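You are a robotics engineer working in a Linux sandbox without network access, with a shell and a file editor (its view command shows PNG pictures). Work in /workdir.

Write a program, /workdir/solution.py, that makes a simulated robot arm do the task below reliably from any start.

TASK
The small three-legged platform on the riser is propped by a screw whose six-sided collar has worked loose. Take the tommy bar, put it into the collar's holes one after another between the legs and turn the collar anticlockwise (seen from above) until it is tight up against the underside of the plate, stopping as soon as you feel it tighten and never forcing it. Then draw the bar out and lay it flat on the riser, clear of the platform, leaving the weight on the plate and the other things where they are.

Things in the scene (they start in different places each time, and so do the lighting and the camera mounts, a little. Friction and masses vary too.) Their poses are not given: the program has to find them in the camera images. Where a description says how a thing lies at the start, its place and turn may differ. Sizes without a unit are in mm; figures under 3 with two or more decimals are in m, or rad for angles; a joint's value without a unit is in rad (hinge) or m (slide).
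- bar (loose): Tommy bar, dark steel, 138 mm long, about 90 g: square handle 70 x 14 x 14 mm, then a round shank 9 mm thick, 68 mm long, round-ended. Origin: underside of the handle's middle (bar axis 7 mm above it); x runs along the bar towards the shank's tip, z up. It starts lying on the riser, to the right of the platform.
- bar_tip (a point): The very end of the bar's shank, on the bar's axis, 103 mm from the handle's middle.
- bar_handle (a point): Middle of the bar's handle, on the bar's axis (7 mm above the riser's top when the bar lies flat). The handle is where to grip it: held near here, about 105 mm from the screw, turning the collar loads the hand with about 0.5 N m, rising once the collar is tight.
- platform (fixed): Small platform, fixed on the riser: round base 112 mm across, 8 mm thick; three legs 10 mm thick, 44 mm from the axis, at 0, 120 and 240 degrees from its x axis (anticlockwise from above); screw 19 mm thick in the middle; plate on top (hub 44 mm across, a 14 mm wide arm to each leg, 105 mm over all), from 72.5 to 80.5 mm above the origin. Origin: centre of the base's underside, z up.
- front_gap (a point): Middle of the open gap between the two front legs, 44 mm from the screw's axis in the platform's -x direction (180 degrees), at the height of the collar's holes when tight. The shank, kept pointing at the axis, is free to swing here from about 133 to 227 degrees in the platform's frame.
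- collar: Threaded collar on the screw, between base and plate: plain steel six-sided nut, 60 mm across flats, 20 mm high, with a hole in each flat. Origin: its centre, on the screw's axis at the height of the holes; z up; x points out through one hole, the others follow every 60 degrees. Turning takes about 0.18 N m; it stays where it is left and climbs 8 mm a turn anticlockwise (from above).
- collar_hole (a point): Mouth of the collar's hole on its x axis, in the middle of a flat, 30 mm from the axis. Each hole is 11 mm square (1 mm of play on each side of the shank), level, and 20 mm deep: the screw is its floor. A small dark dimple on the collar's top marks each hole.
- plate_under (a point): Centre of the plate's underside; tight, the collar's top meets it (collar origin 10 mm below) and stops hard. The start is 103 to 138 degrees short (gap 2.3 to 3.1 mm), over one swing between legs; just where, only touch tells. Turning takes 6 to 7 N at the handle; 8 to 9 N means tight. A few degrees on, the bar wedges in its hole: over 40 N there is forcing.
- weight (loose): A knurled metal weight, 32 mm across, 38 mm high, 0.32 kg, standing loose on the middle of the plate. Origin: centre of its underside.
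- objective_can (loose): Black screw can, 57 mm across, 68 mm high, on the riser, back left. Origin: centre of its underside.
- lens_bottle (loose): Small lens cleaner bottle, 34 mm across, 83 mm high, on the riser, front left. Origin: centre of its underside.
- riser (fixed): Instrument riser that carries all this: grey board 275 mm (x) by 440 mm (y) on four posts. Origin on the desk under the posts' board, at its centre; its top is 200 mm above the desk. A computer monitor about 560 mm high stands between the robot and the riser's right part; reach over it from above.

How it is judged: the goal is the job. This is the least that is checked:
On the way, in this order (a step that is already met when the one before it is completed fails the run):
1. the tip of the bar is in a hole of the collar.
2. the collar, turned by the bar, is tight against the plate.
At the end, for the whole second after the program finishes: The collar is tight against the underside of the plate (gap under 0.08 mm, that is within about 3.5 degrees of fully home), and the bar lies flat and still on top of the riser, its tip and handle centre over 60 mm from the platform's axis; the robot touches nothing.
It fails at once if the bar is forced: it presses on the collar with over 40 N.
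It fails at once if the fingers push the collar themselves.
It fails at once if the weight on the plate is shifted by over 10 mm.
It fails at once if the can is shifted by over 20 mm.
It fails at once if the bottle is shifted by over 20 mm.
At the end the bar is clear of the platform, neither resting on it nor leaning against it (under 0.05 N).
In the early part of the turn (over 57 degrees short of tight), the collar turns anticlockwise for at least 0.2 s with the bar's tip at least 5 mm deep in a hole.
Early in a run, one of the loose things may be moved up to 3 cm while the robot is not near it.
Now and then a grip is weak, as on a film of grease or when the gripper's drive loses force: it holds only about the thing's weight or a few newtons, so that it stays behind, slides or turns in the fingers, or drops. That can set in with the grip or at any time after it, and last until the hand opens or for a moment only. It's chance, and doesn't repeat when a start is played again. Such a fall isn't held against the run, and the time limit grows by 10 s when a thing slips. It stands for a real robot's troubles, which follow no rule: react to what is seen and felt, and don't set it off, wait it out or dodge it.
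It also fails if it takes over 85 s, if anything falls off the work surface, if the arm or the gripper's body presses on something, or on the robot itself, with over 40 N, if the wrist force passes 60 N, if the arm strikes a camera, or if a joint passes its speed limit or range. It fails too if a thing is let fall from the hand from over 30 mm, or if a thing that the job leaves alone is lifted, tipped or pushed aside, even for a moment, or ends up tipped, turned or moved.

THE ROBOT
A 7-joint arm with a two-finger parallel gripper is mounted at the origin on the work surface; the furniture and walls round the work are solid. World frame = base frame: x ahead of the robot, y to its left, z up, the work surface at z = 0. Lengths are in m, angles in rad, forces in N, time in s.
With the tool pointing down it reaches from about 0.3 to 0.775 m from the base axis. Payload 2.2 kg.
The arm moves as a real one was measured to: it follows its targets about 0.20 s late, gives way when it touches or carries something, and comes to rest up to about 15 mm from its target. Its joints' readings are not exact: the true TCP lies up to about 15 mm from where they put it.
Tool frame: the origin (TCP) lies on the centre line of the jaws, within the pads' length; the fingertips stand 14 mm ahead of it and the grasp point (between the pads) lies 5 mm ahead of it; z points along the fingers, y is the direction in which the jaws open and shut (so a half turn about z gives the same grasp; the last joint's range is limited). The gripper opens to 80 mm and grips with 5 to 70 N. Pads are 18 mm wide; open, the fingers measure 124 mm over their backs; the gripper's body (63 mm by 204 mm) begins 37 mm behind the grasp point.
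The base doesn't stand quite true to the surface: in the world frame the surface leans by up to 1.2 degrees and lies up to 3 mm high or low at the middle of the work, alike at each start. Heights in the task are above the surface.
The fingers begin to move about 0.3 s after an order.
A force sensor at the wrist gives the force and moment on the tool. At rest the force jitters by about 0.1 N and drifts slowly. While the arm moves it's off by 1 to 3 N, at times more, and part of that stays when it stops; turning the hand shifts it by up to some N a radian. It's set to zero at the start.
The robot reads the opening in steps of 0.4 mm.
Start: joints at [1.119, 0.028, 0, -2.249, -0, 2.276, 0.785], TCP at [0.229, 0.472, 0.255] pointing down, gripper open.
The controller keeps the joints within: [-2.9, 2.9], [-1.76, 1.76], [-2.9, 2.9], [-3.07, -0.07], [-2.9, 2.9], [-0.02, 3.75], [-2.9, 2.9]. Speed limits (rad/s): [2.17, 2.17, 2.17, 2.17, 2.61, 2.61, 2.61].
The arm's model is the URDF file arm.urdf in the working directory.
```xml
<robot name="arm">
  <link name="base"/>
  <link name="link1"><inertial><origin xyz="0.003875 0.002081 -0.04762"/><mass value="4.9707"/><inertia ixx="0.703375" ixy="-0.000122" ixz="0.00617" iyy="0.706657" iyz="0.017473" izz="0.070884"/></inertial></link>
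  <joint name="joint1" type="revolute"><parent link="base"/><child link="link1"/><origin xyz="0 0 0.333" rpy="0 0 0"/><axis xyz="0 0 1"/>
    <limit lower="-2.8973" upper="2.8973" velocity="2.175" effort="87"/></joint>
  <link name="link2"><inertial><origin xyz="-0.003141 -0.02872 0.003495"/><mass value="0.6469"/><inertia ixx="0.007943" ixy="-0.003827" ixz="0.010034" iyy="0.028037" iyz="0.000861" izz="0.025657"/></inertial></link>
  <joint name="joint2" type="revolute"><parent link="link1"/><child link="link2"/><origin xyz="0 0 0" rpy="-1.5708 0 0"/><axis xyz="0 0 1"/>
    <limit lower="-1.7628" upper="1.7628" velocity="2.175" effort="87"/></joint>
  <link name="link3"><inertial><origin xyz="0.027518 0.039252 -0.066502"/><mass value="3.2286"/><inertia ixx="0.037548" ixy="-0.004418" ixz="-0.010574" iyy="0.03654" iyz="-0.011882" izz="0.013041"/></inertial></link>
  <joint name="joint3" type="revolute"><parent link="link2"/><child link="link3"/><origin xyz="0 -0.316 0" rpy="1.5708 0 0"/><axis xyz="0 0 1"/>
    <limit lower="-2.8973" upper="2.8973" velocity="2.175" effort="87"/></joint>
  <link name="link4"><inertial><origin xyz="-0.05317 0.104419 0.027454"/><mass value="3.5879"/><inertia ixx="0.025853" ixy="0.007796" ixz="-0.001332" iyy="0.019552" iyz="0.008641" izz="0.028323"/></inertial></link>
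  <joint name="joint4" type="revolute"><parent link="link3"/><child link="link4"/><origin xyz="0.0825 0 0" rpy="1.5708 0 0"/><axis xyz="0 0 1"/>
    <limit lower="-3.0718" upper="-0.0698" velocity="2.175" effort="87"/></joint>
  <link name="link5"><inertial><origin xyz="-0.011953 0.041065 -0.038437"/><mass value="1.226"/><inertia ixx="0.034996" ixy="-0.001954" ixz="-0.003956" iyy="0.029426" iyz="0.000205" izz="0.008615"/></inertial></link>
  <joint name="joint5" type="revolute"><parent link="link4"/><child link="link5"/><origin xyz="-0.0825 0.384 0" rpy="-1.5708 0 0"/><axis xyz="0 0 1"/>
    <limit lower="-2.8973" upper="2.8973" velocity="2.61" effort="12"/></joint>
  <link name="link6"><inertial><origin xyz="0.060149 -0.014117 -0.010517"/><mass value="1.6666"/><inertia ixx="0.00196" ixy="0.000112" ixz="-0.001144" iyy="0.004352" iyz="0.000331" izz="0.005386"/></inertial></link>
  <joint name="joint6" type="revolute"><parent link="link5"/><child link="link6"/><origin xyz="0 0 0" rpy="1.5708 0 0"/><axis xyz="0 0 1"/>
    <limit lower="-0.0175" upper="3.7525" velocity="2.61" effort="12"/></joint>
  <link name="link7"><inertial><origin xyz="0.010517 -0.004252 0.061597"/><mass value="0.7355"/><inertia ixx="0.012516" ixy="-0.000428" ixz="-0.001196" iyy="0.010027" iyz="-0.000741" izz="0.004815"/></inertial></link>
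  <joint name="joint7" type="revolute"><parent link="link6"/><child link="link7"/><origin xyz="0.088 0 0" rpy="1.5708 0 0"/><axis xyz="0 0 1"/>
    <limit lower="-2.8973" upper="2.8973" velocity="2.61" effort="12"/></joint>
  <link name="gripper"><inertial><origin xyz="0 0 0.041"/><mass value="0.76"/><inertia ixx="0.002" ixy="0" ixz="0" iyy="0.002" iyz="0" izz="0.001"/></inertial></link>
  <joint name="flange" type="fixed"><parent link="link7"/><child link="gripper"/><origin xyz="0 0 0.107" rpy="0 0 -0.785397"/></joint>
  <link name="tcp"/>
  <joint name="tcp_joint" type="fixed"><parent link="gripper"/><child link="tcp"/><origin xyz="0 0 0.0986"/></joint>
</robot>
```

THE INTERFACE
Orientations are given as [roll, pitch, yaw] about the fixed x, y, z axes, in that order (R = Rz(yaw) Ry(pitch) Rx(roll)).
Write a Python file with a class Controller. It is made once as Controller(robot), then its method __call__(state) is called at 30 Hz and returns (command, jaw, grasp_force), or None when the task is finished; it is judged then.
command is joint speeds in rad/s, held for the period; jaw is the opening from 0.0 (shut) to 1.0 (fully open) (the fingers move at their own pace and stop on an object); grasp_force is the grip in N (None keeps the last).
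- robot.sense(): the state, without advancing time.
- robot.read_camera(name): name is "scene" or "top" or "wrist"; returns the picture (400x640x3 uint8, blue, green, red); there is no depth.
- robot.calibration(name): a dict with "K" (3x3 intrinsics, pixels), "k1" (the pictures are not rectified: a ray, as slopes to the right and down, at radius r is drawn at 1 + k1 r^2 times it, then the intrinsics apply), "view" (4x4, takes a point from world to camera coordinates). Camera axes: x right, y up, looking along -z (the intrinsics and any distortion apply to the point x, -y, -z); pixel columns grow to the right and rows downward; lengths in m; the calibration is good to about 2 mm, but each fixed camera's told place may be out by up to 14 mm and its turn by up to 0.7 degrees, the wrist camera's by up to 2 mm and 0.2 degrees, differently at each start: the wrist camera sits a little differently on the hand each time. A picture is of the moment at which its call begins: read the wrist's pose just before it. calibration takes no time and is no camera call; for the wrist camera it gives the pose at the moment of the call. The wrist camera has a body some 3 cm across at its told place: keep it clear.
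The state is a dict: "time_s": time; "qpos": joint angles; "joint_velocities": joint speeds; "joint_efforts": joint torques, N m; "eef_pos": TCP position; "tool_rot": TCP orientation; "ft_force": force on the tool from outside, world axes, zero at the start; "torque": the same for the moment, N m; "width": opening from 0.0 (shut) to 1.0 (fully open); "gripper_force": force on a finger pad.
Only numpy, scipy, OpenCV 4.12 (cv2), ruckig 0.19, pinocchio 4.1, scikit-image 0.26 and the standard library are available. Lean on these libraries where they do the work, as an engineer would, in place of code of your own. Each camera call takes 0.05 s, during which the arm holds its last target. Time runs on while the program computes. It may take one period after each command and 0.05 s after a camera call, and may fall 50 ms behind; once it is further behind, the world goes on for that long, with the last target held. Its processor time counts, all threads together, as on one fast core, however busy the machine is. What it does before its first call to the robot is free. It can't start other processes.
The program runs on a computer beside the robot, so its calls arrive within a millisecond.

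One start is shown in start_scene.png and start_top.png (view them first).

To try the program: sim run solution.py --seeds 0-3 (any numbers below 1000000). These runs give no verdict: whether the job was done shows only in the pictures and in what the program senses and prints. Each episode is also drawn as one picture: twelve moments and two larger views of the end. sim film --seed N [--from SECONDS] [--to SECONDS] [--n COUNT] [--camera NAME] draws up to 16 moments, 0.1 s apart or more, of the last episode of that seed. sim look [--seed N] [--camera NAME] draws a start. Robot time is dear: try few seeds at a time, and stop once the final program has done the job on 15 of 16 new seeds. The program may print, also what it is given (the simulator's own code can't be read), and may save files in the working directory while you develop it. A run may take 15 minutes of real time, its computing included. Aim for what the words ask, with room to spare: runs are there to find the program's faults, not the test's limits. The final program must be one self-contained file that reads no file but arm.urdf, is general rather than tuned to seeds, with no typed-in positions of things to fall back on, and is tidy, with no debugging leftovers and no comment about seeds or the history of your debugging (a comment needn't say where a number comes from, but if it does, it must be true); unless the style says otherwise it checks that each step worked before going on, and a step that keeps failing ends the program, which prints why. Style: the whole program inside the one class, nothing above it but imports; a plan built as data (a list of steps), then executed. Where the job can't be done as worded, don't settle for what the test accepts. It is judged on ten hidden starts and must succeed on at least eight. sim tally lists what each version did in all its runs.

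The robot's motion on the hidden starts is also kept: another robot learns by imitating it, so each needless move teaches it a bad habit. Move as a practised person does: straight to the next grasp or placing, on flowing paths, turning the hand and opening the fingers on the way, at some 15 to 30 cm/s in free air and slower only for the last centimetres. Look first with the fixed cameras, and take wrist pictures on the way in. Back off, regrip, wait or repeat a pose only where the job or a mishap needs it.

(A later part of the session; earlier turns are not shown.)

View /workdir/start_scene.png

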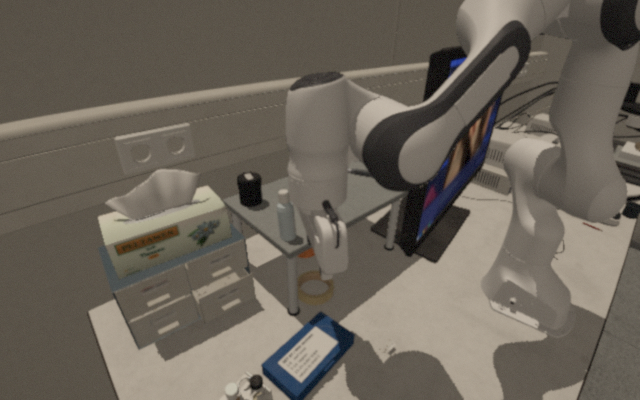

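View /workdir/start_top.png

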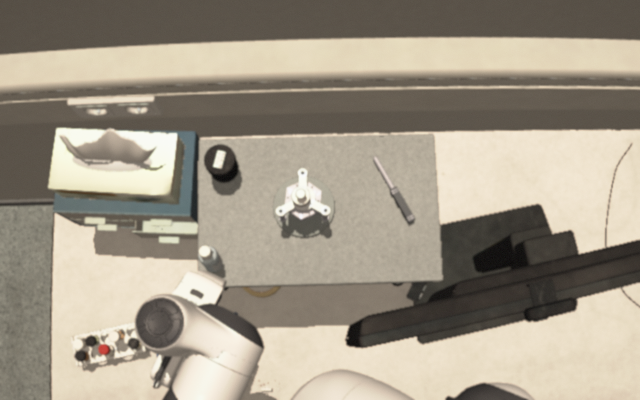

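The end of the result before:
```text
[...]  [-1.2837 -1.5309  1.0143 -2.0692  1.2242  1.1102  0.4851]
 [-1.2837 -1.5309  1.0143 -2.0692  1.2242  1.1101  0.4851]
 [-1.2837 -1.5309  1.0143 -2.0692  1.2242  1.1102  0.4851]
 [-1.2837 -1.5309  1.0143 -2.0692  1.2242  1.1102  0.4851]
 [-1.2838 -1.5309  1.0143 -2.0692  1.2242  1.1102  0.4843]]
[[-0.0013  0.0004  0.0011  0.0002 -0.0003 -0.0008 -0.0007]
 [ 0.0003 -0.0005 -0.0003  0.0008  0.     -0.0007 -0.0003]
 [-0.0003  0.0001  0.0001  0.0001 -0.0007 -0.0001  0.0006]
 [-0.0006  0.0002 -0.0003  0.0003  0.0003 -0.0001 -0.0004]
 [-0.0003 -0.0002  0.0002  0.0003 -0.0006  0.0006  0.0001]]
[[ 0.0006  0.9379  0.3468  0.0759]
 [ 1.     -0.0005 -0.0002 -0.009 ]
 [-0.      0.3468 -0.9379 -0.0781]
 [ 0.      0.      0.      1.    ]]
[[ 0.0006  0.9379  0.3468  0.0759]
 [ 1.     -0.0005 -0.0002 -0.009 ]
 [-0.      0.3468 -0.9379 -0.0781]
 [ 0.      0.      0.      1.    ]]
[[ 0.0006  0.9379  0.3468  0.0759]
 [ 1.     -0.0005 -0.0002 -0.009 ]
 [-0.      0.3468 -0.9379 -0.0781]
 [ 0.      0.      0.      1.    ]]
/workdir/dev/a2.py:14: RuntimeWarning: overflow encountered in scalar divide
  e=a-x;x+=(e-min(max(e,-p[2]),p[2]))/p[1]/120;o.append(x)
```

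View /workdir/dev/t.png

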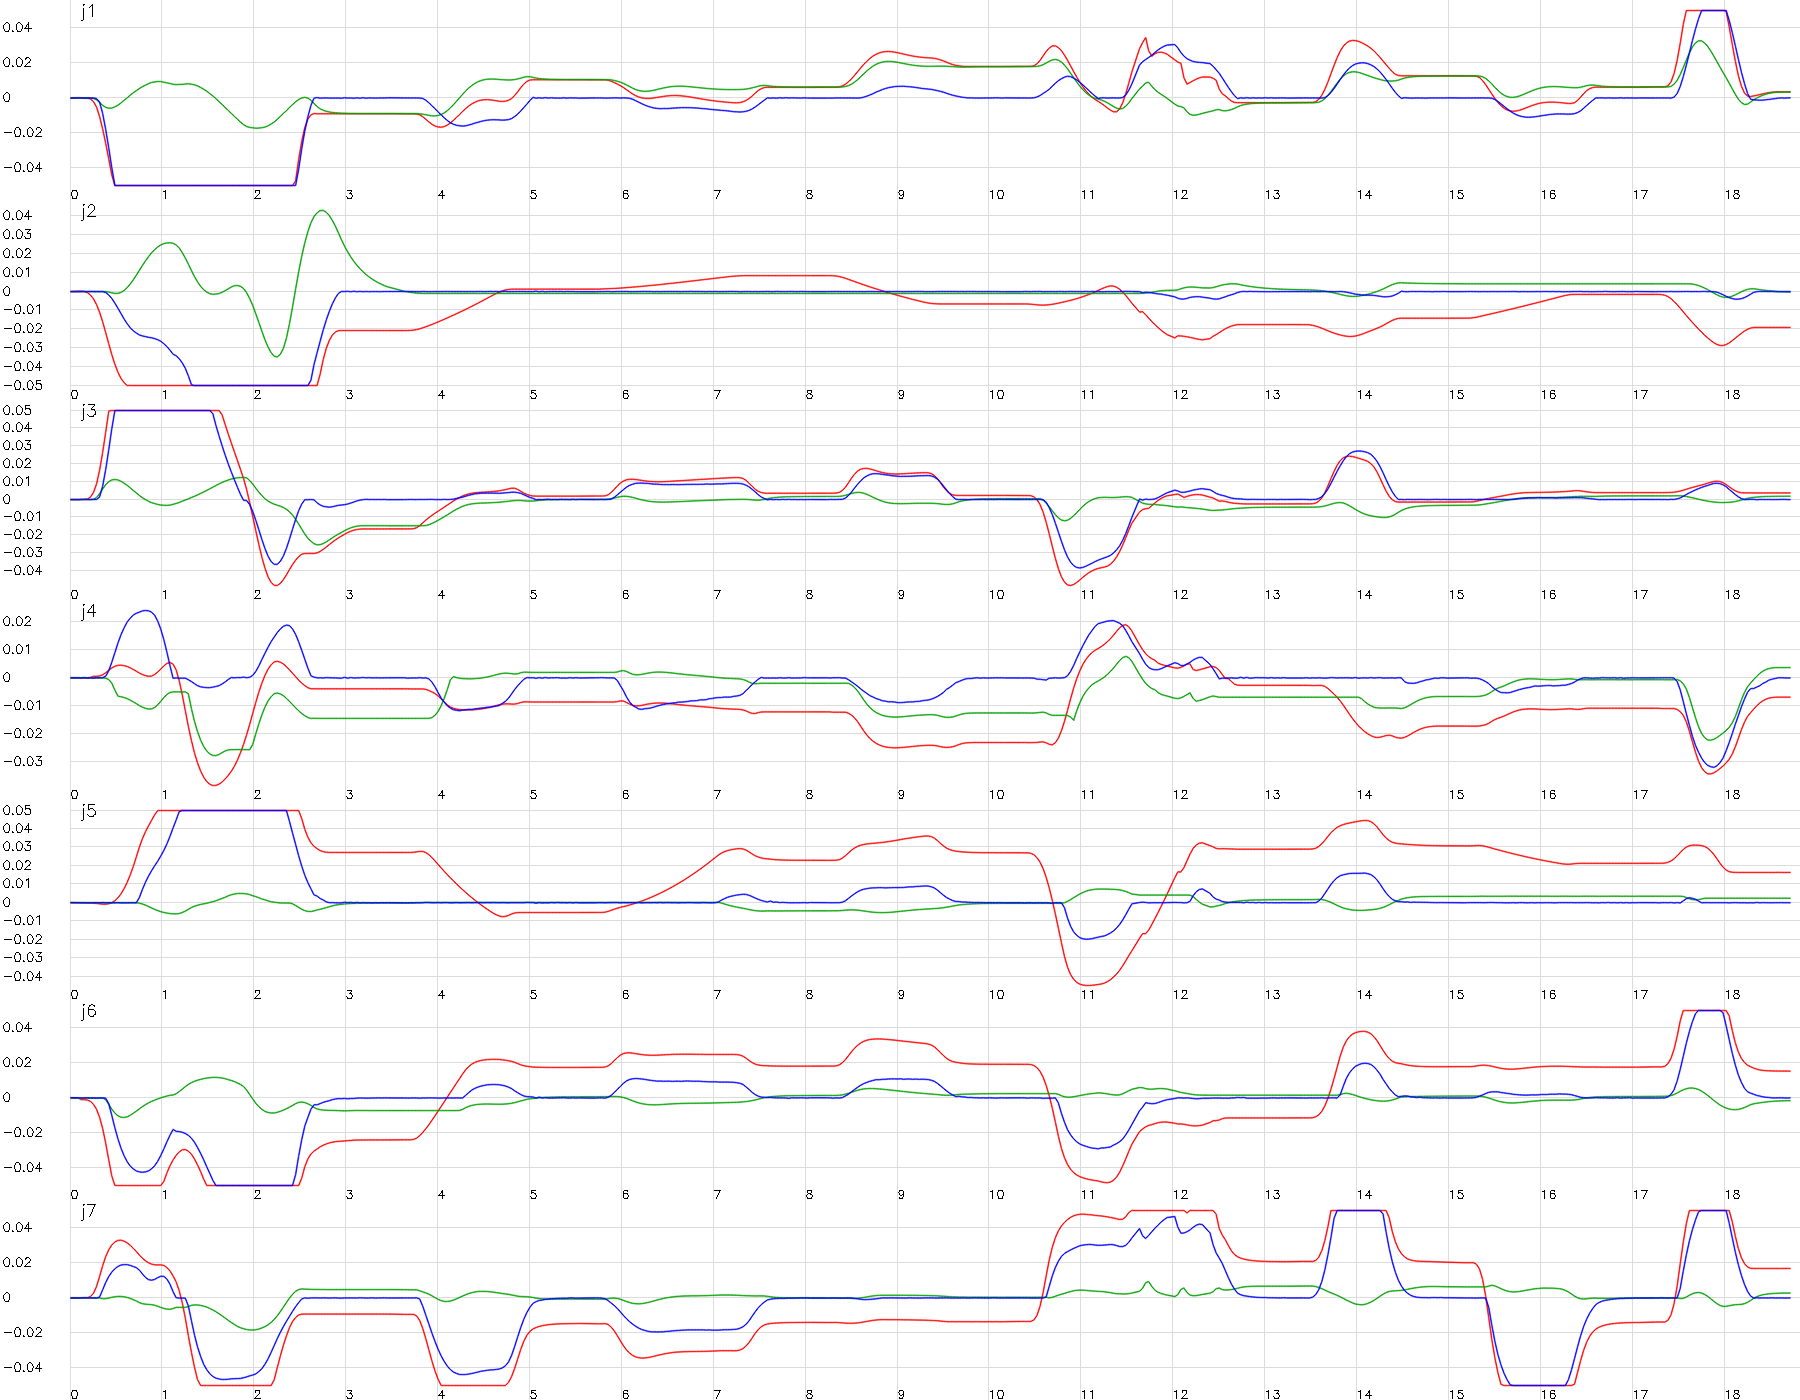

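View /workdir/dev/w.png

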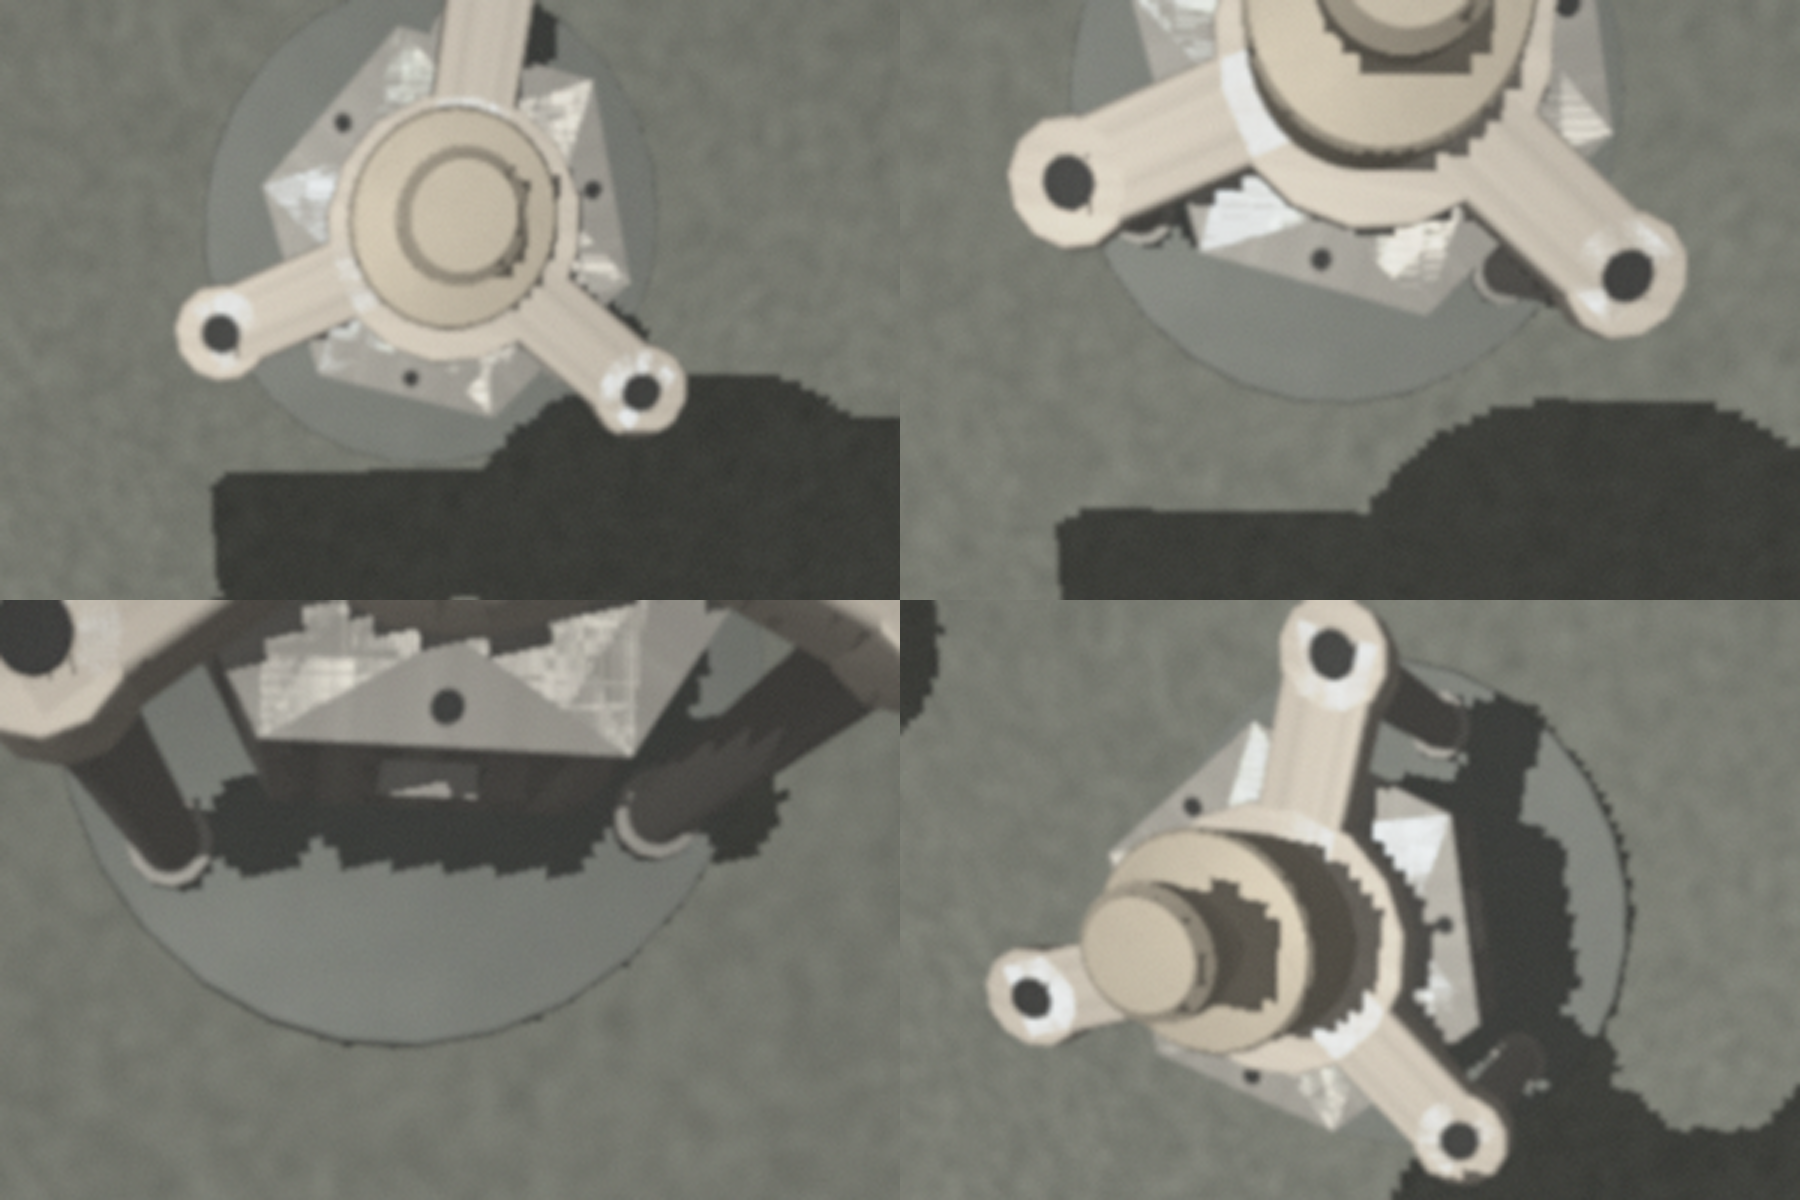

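```bash
cd /workdir; cat > dev/a3.py <<'E'
from dev.col import *
from scipy.optimize import least_squares
log,pics=pickle.load(open('dev/ex1.pkl','rb'))
t=np.array([l[0]['time_s'] for l in log]);g=lambda k:np.array([l[0][k] for l in log]);qc=np.array([l[1] for l in log]);q=g('qpos');v=g('joint_velocities')
tk=np.c_[t,t+1/30-1e-6].ravel();ck=np.stack([np.vstack([q[:1],qc[:-1]]),qc],1).reshape(-1,7)
G=np.array([pin.computeGeneralizedGravity(m,D,a).copy() for a in q]);tau=g('joint_efforts')-G
acc=np.gradient(v,t,axis=0);I=np.array([pin.rnea(m,D,*a).copy() for a in zip(q,v,acc)])-G
J=np.array([pin.computeFrameJacobian(m,D,a,F,pin.LOCAL_WORLD_ALIGNED).copy() for a in q])
def model(p):
    e=np.array([np.interp(t-p[0],tk,ck[:,j]) for j in range(7)]).T-q
    Jf=J.copy(); Jf[:,:3]+=np.cross(J[:,3:].transpose(0,2,1),[0,0,p[19]]).transpose(0,2,1)
    w=np.einsum('nij,nj->ni',Jf,e)*np.repeat(p[15:17],3)-np.einsum('nij,nj->ni',Jf,v)*np.repeat(p[17:19],3)
    return e*p[1:8]-v*p[8:15]+np.einsum('nij,ni->nj',Jf,w)
p0=np.array([.05,40,30,50,25,35,25,10,4,6,5,5,3,2,1,750,15,37,2,.1])
r=least_squares(lambda p:(model(p)-tau).ravel(),p0,x_scale=p0,loss='soft_l1',f_scale=.1);print(r.x,r.fun.reshape(-1,7).std(0))
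M=model(r.x);M0=model(p0)
plot(t,[('j%d'%(j+1),np.c_[tau[:,j],M[:,j],np.tanh(v[:,j]/.01)*.5,M0[:,j]-I[:,j]].clip(-3,3)) for j in range(7)],H=200)
E
python -m dev.a3
```

View /workdir/dev/t.png

```text
[  0.0713  37.3905  34.6636  50.0649  12.9932  40.26    25.3964  13.9571   4.4386   9.5026   6.1475   3.6136   4.6692   2.5085   1.8144 369.097   10.3137
  34.7942   1.2867   0.0692] [0.2874 0.5065 0.2193 0.2207 0.0728 0.0518 0.0347]
```

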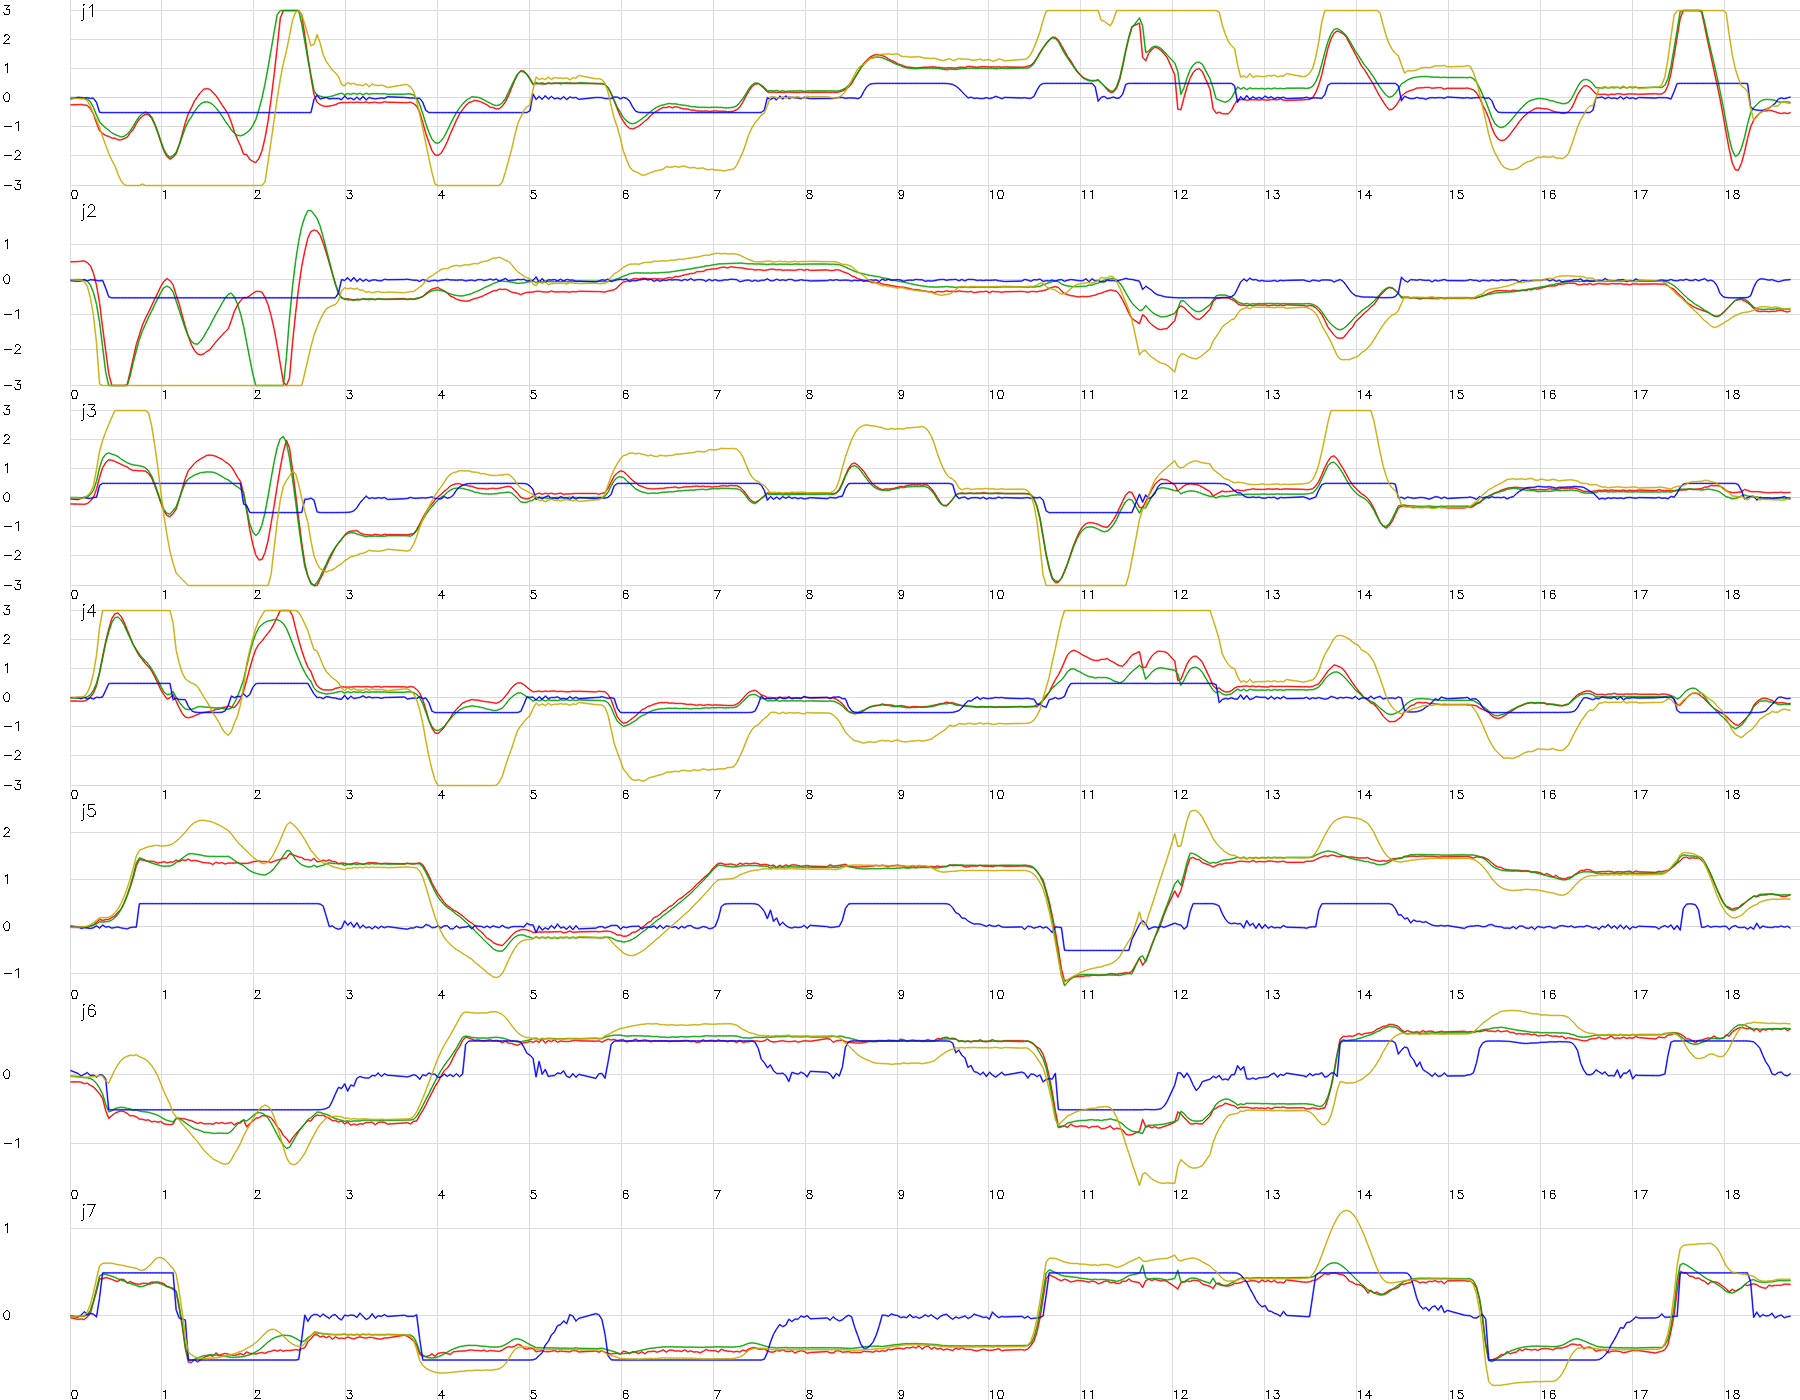

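```bash
cd /workdir; cat > dev/a4.py <<'E'
from dev.col import *
from scipy.optimize import least_squares
log,pics=pickle.load(open('dev/ex1.pkl','rb'))
W=[p for p in pics if p[0]=='wrist']
def blobs(im):
    g=cv2.cvtColor(im,cv2.COLOR_BGR2GRAY);out=[]
    n,l,st,c=cv2.connectedComponentsWithStats((g<95).astype(np.uint8))
    for i in range(1,n):
        x,y,w,h,a=st[i]
        if 12<a<1500 and .6<w/h<1.6 and a>.65*w*h and x>3 and y>3:
            P=g[y-2:y+h+2,x-2:x+w+2].astype(float);wt=np.clip((125-P)/60,0,1);Y,X=np.mgrid[y-2:y+h+2,x-2:x+w+2]
            if wt.shape==X.shape: out.append(((wt*X).sum()/wt.sum(),(wt*Y).sum()/wt.sum(),a))
    return out
obs=[]
for i,p in enumerate(W):
    for b in blobs(p[3]):
        P=onz(p[2],b[:2],.275);d=P[:2]-[.485,.263]
        if np.hypot(*d)<.07: print(i,np.round(b,1),P,(np.hypot(*d)*1e3).round(1),np.degrees(np.arctan2(d[1],d[0])).round());obs.append((i,b,P))
pickle.dump(obs,open('dev/obs.pkl','wb'))
E
python -m dev.a4
```

```text
0 [313.9  40.5  13. ] [0.5002 0.2747 0.275 ] 19.1 38.0
0 [397.   62.8  18. ] [0.4891 0.2295 0.275 ] 33.8 -83.0
0 [273.1 110.9  88. ] [0.4643 0.2982 0.275 ] 40.9 120.0
0 [413.4 130.4  89. ] [0.4526 0.2168 0.275 ] 56.4 -125.0
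1 [223.5  17.6 156. ] [0.5249 0.253  0.275 ] 41.2 -14.0
1 [177.1  68.4  16. ] [0.4986 0.2739 0.275 ] 17.4 39.0
1 [123.2 132.2  99. ] [0.4617 0.3016 0.275 ] 45.1 121.0
1 [266.1 179.9  94. ] [0.4495 0.2229 0.275 ] 53.5 -132.0
4 [190.3  97.8  13. ] [0.4866 0.2305 0.275 ] 32.5 -87.0
4 [ 53.4 130.   99. ] [0.4614 0.3029 0.275 ] 46.3 121.0
4 [199.1 171.3  96. ] [0.4495 0.2257 0.275 ] 51.5 -134.0
5 [275.5  75.9  14. ] [0.4873 0.2314 0.275 ] 31.7 -86.0
5 [134.7 115.3 114. ] [0.4627 0.3023 0.275 ] 45.2 120.0
5 [288.1 151.9 102. ] [0.4509 0.2231 0.275 ] 52.5 -130.0
6 [371.3  34.3  32. ] [0.4887 0.2311 0.275 ] 32.1 -83.0
6 [214.8  84.7 151. ] [0.4646 0.3011 0.275 ] 43.2 118.0
6 [296.2 109.1  17. ] [0.4553 0.2633 0.275 ] 29.7 179.0
6 [387.6 118.7 158. ] [0.453  0.2194 0.275 ] 54.1 -126.0
7 [255.7  60.4 192. ] [0.4657 0.3003 0.275 ] 42.0 117.0
7 [339.9  86.   21. ] [0.4558 0.2634 0.275 ] 29.2 179.0
7 [442.2  91.5 195. ] [0.4544 0.2172 0.275 ] 55.1 -124.0
9 [204.3 134.2 740. ] [0.463  0.3045 0.275 ] 47.0 118.0
9 [357.6 161.7 106. ] [0.4551 0.2656 0.275 ] 30.0 175.0
9 [546.1 177.1 689. ] [0.45   0.2138 0.275 ] 60.4 -125.0
10 [368.8  35.1  92. ] [0.4571 0.2669 0.275 ] 28.2 172.0
```

```bash
cd /workdir; cat > dev/a5.py <<'E'
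from dev.col import *
from scipy.optimize import least_squares
log,pics=pickle.load(open('dev/ex1.pkl','rb'))
W=[p for p in pics if p[0]=='wrist'];obs=pickle.load(open('dev/obs.pkl','rb'))
V=[0,1,4,5,6,7,9]
def pol(r,a,z):return np.array([r*np.cos(a),r*np.sin(a),z])
def res(p):
    o=[]
    for i,b,P in obs:
        if i not in V: continue
        c=p[6+3*V.index(i):][:3];d=P[:2]-[.48,.258];a=np.arctan2(d[1],d[0]);leg=np.hypot(*d)>.036
        if leg: k=np.round((a-p[0])/(2*np.pi/3));X=pol(.044,p[0]+k*2*np.pi/3,.0805)
        else: k=np.round((a-p[1])/(np.pi/3));X=pol(p[2],p[1]+k*np.pi/3,p[3])
        X=Ro.from_rotvec([p[4],p[5],0]).apply(X)
        o+=list(proj(W[i][2],c+X)[0]-b[:2])
    return np.array(o)
r=least_squares(res,np.r_[-.14,-.2,.026,.07,0,0,[.48,.258,.2]*len(V)]);print(np.degrees(r.x[:2]),r.x[2:4],np.degrees(r.x[4:6]));print(np.c_[r.x[6:].reshape(-1,3),[W[i][1]['eef_pos'] for i in V]]);print(r.fun.round(2))
for i in (3,2): cv2.imwrite('dev/b%d.png'%i,cv2.resize(np.uint8(255*(W[i][3][40:,300:460]/255)**.6),None,fx=4,fy=4,interpolation=cv2.INTER_CUBIC))
cv2.imwrite('dev/w.png',np.hstack([cv2.imread('dev/b%d.png'%i) for i in (2,3)]))
E
python -m dev.a5
```

View /workdir/dev/w.png

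```text
[ -7.8509 -14.0614] [0.0264 0.0703] [-2.2014  0.5377]
[[0.4809 0.2531 0.2072 0.4015 0.2672 0.378 ]
 [0.4795 0.2532 0.2036 0.4303 0.1812 0.3602]
 [0.4785 0.2539 0.202  0.4241 0.1491 0.353 ]
 [0.4794 0.2539 0.2038 0.4087 0.1945 0.3544]
 [0.4804 0.2541 0.2062 0.3905 0.2422 0.3476]
 [0.4808 0.2546 0.2072 0.3798 0.265  0.342 ]
 [0.4806 0.2569 0.207  0.3977 0.2685 0.2763]]
[-0.09  0.13 -0.08  0.02 -0.03  0.08  0.21 -0.24  0.01 -0.05 -0.19  0.13  0.02  0.15  0.16 -0.24  0.    0.03 -0.07  0.19  0.06 -0.21  0.31 -0.05 -0.05  0.21
 -0.27 -0.16  0.06  0.06  0.02  0.17 -0.17 -0.17  0.08 -0.08  0.03  0.08 -0.08 -0.11  0.04  0.02  0.02 -0.41  0.06 -0.   -0.08  0.43]
```

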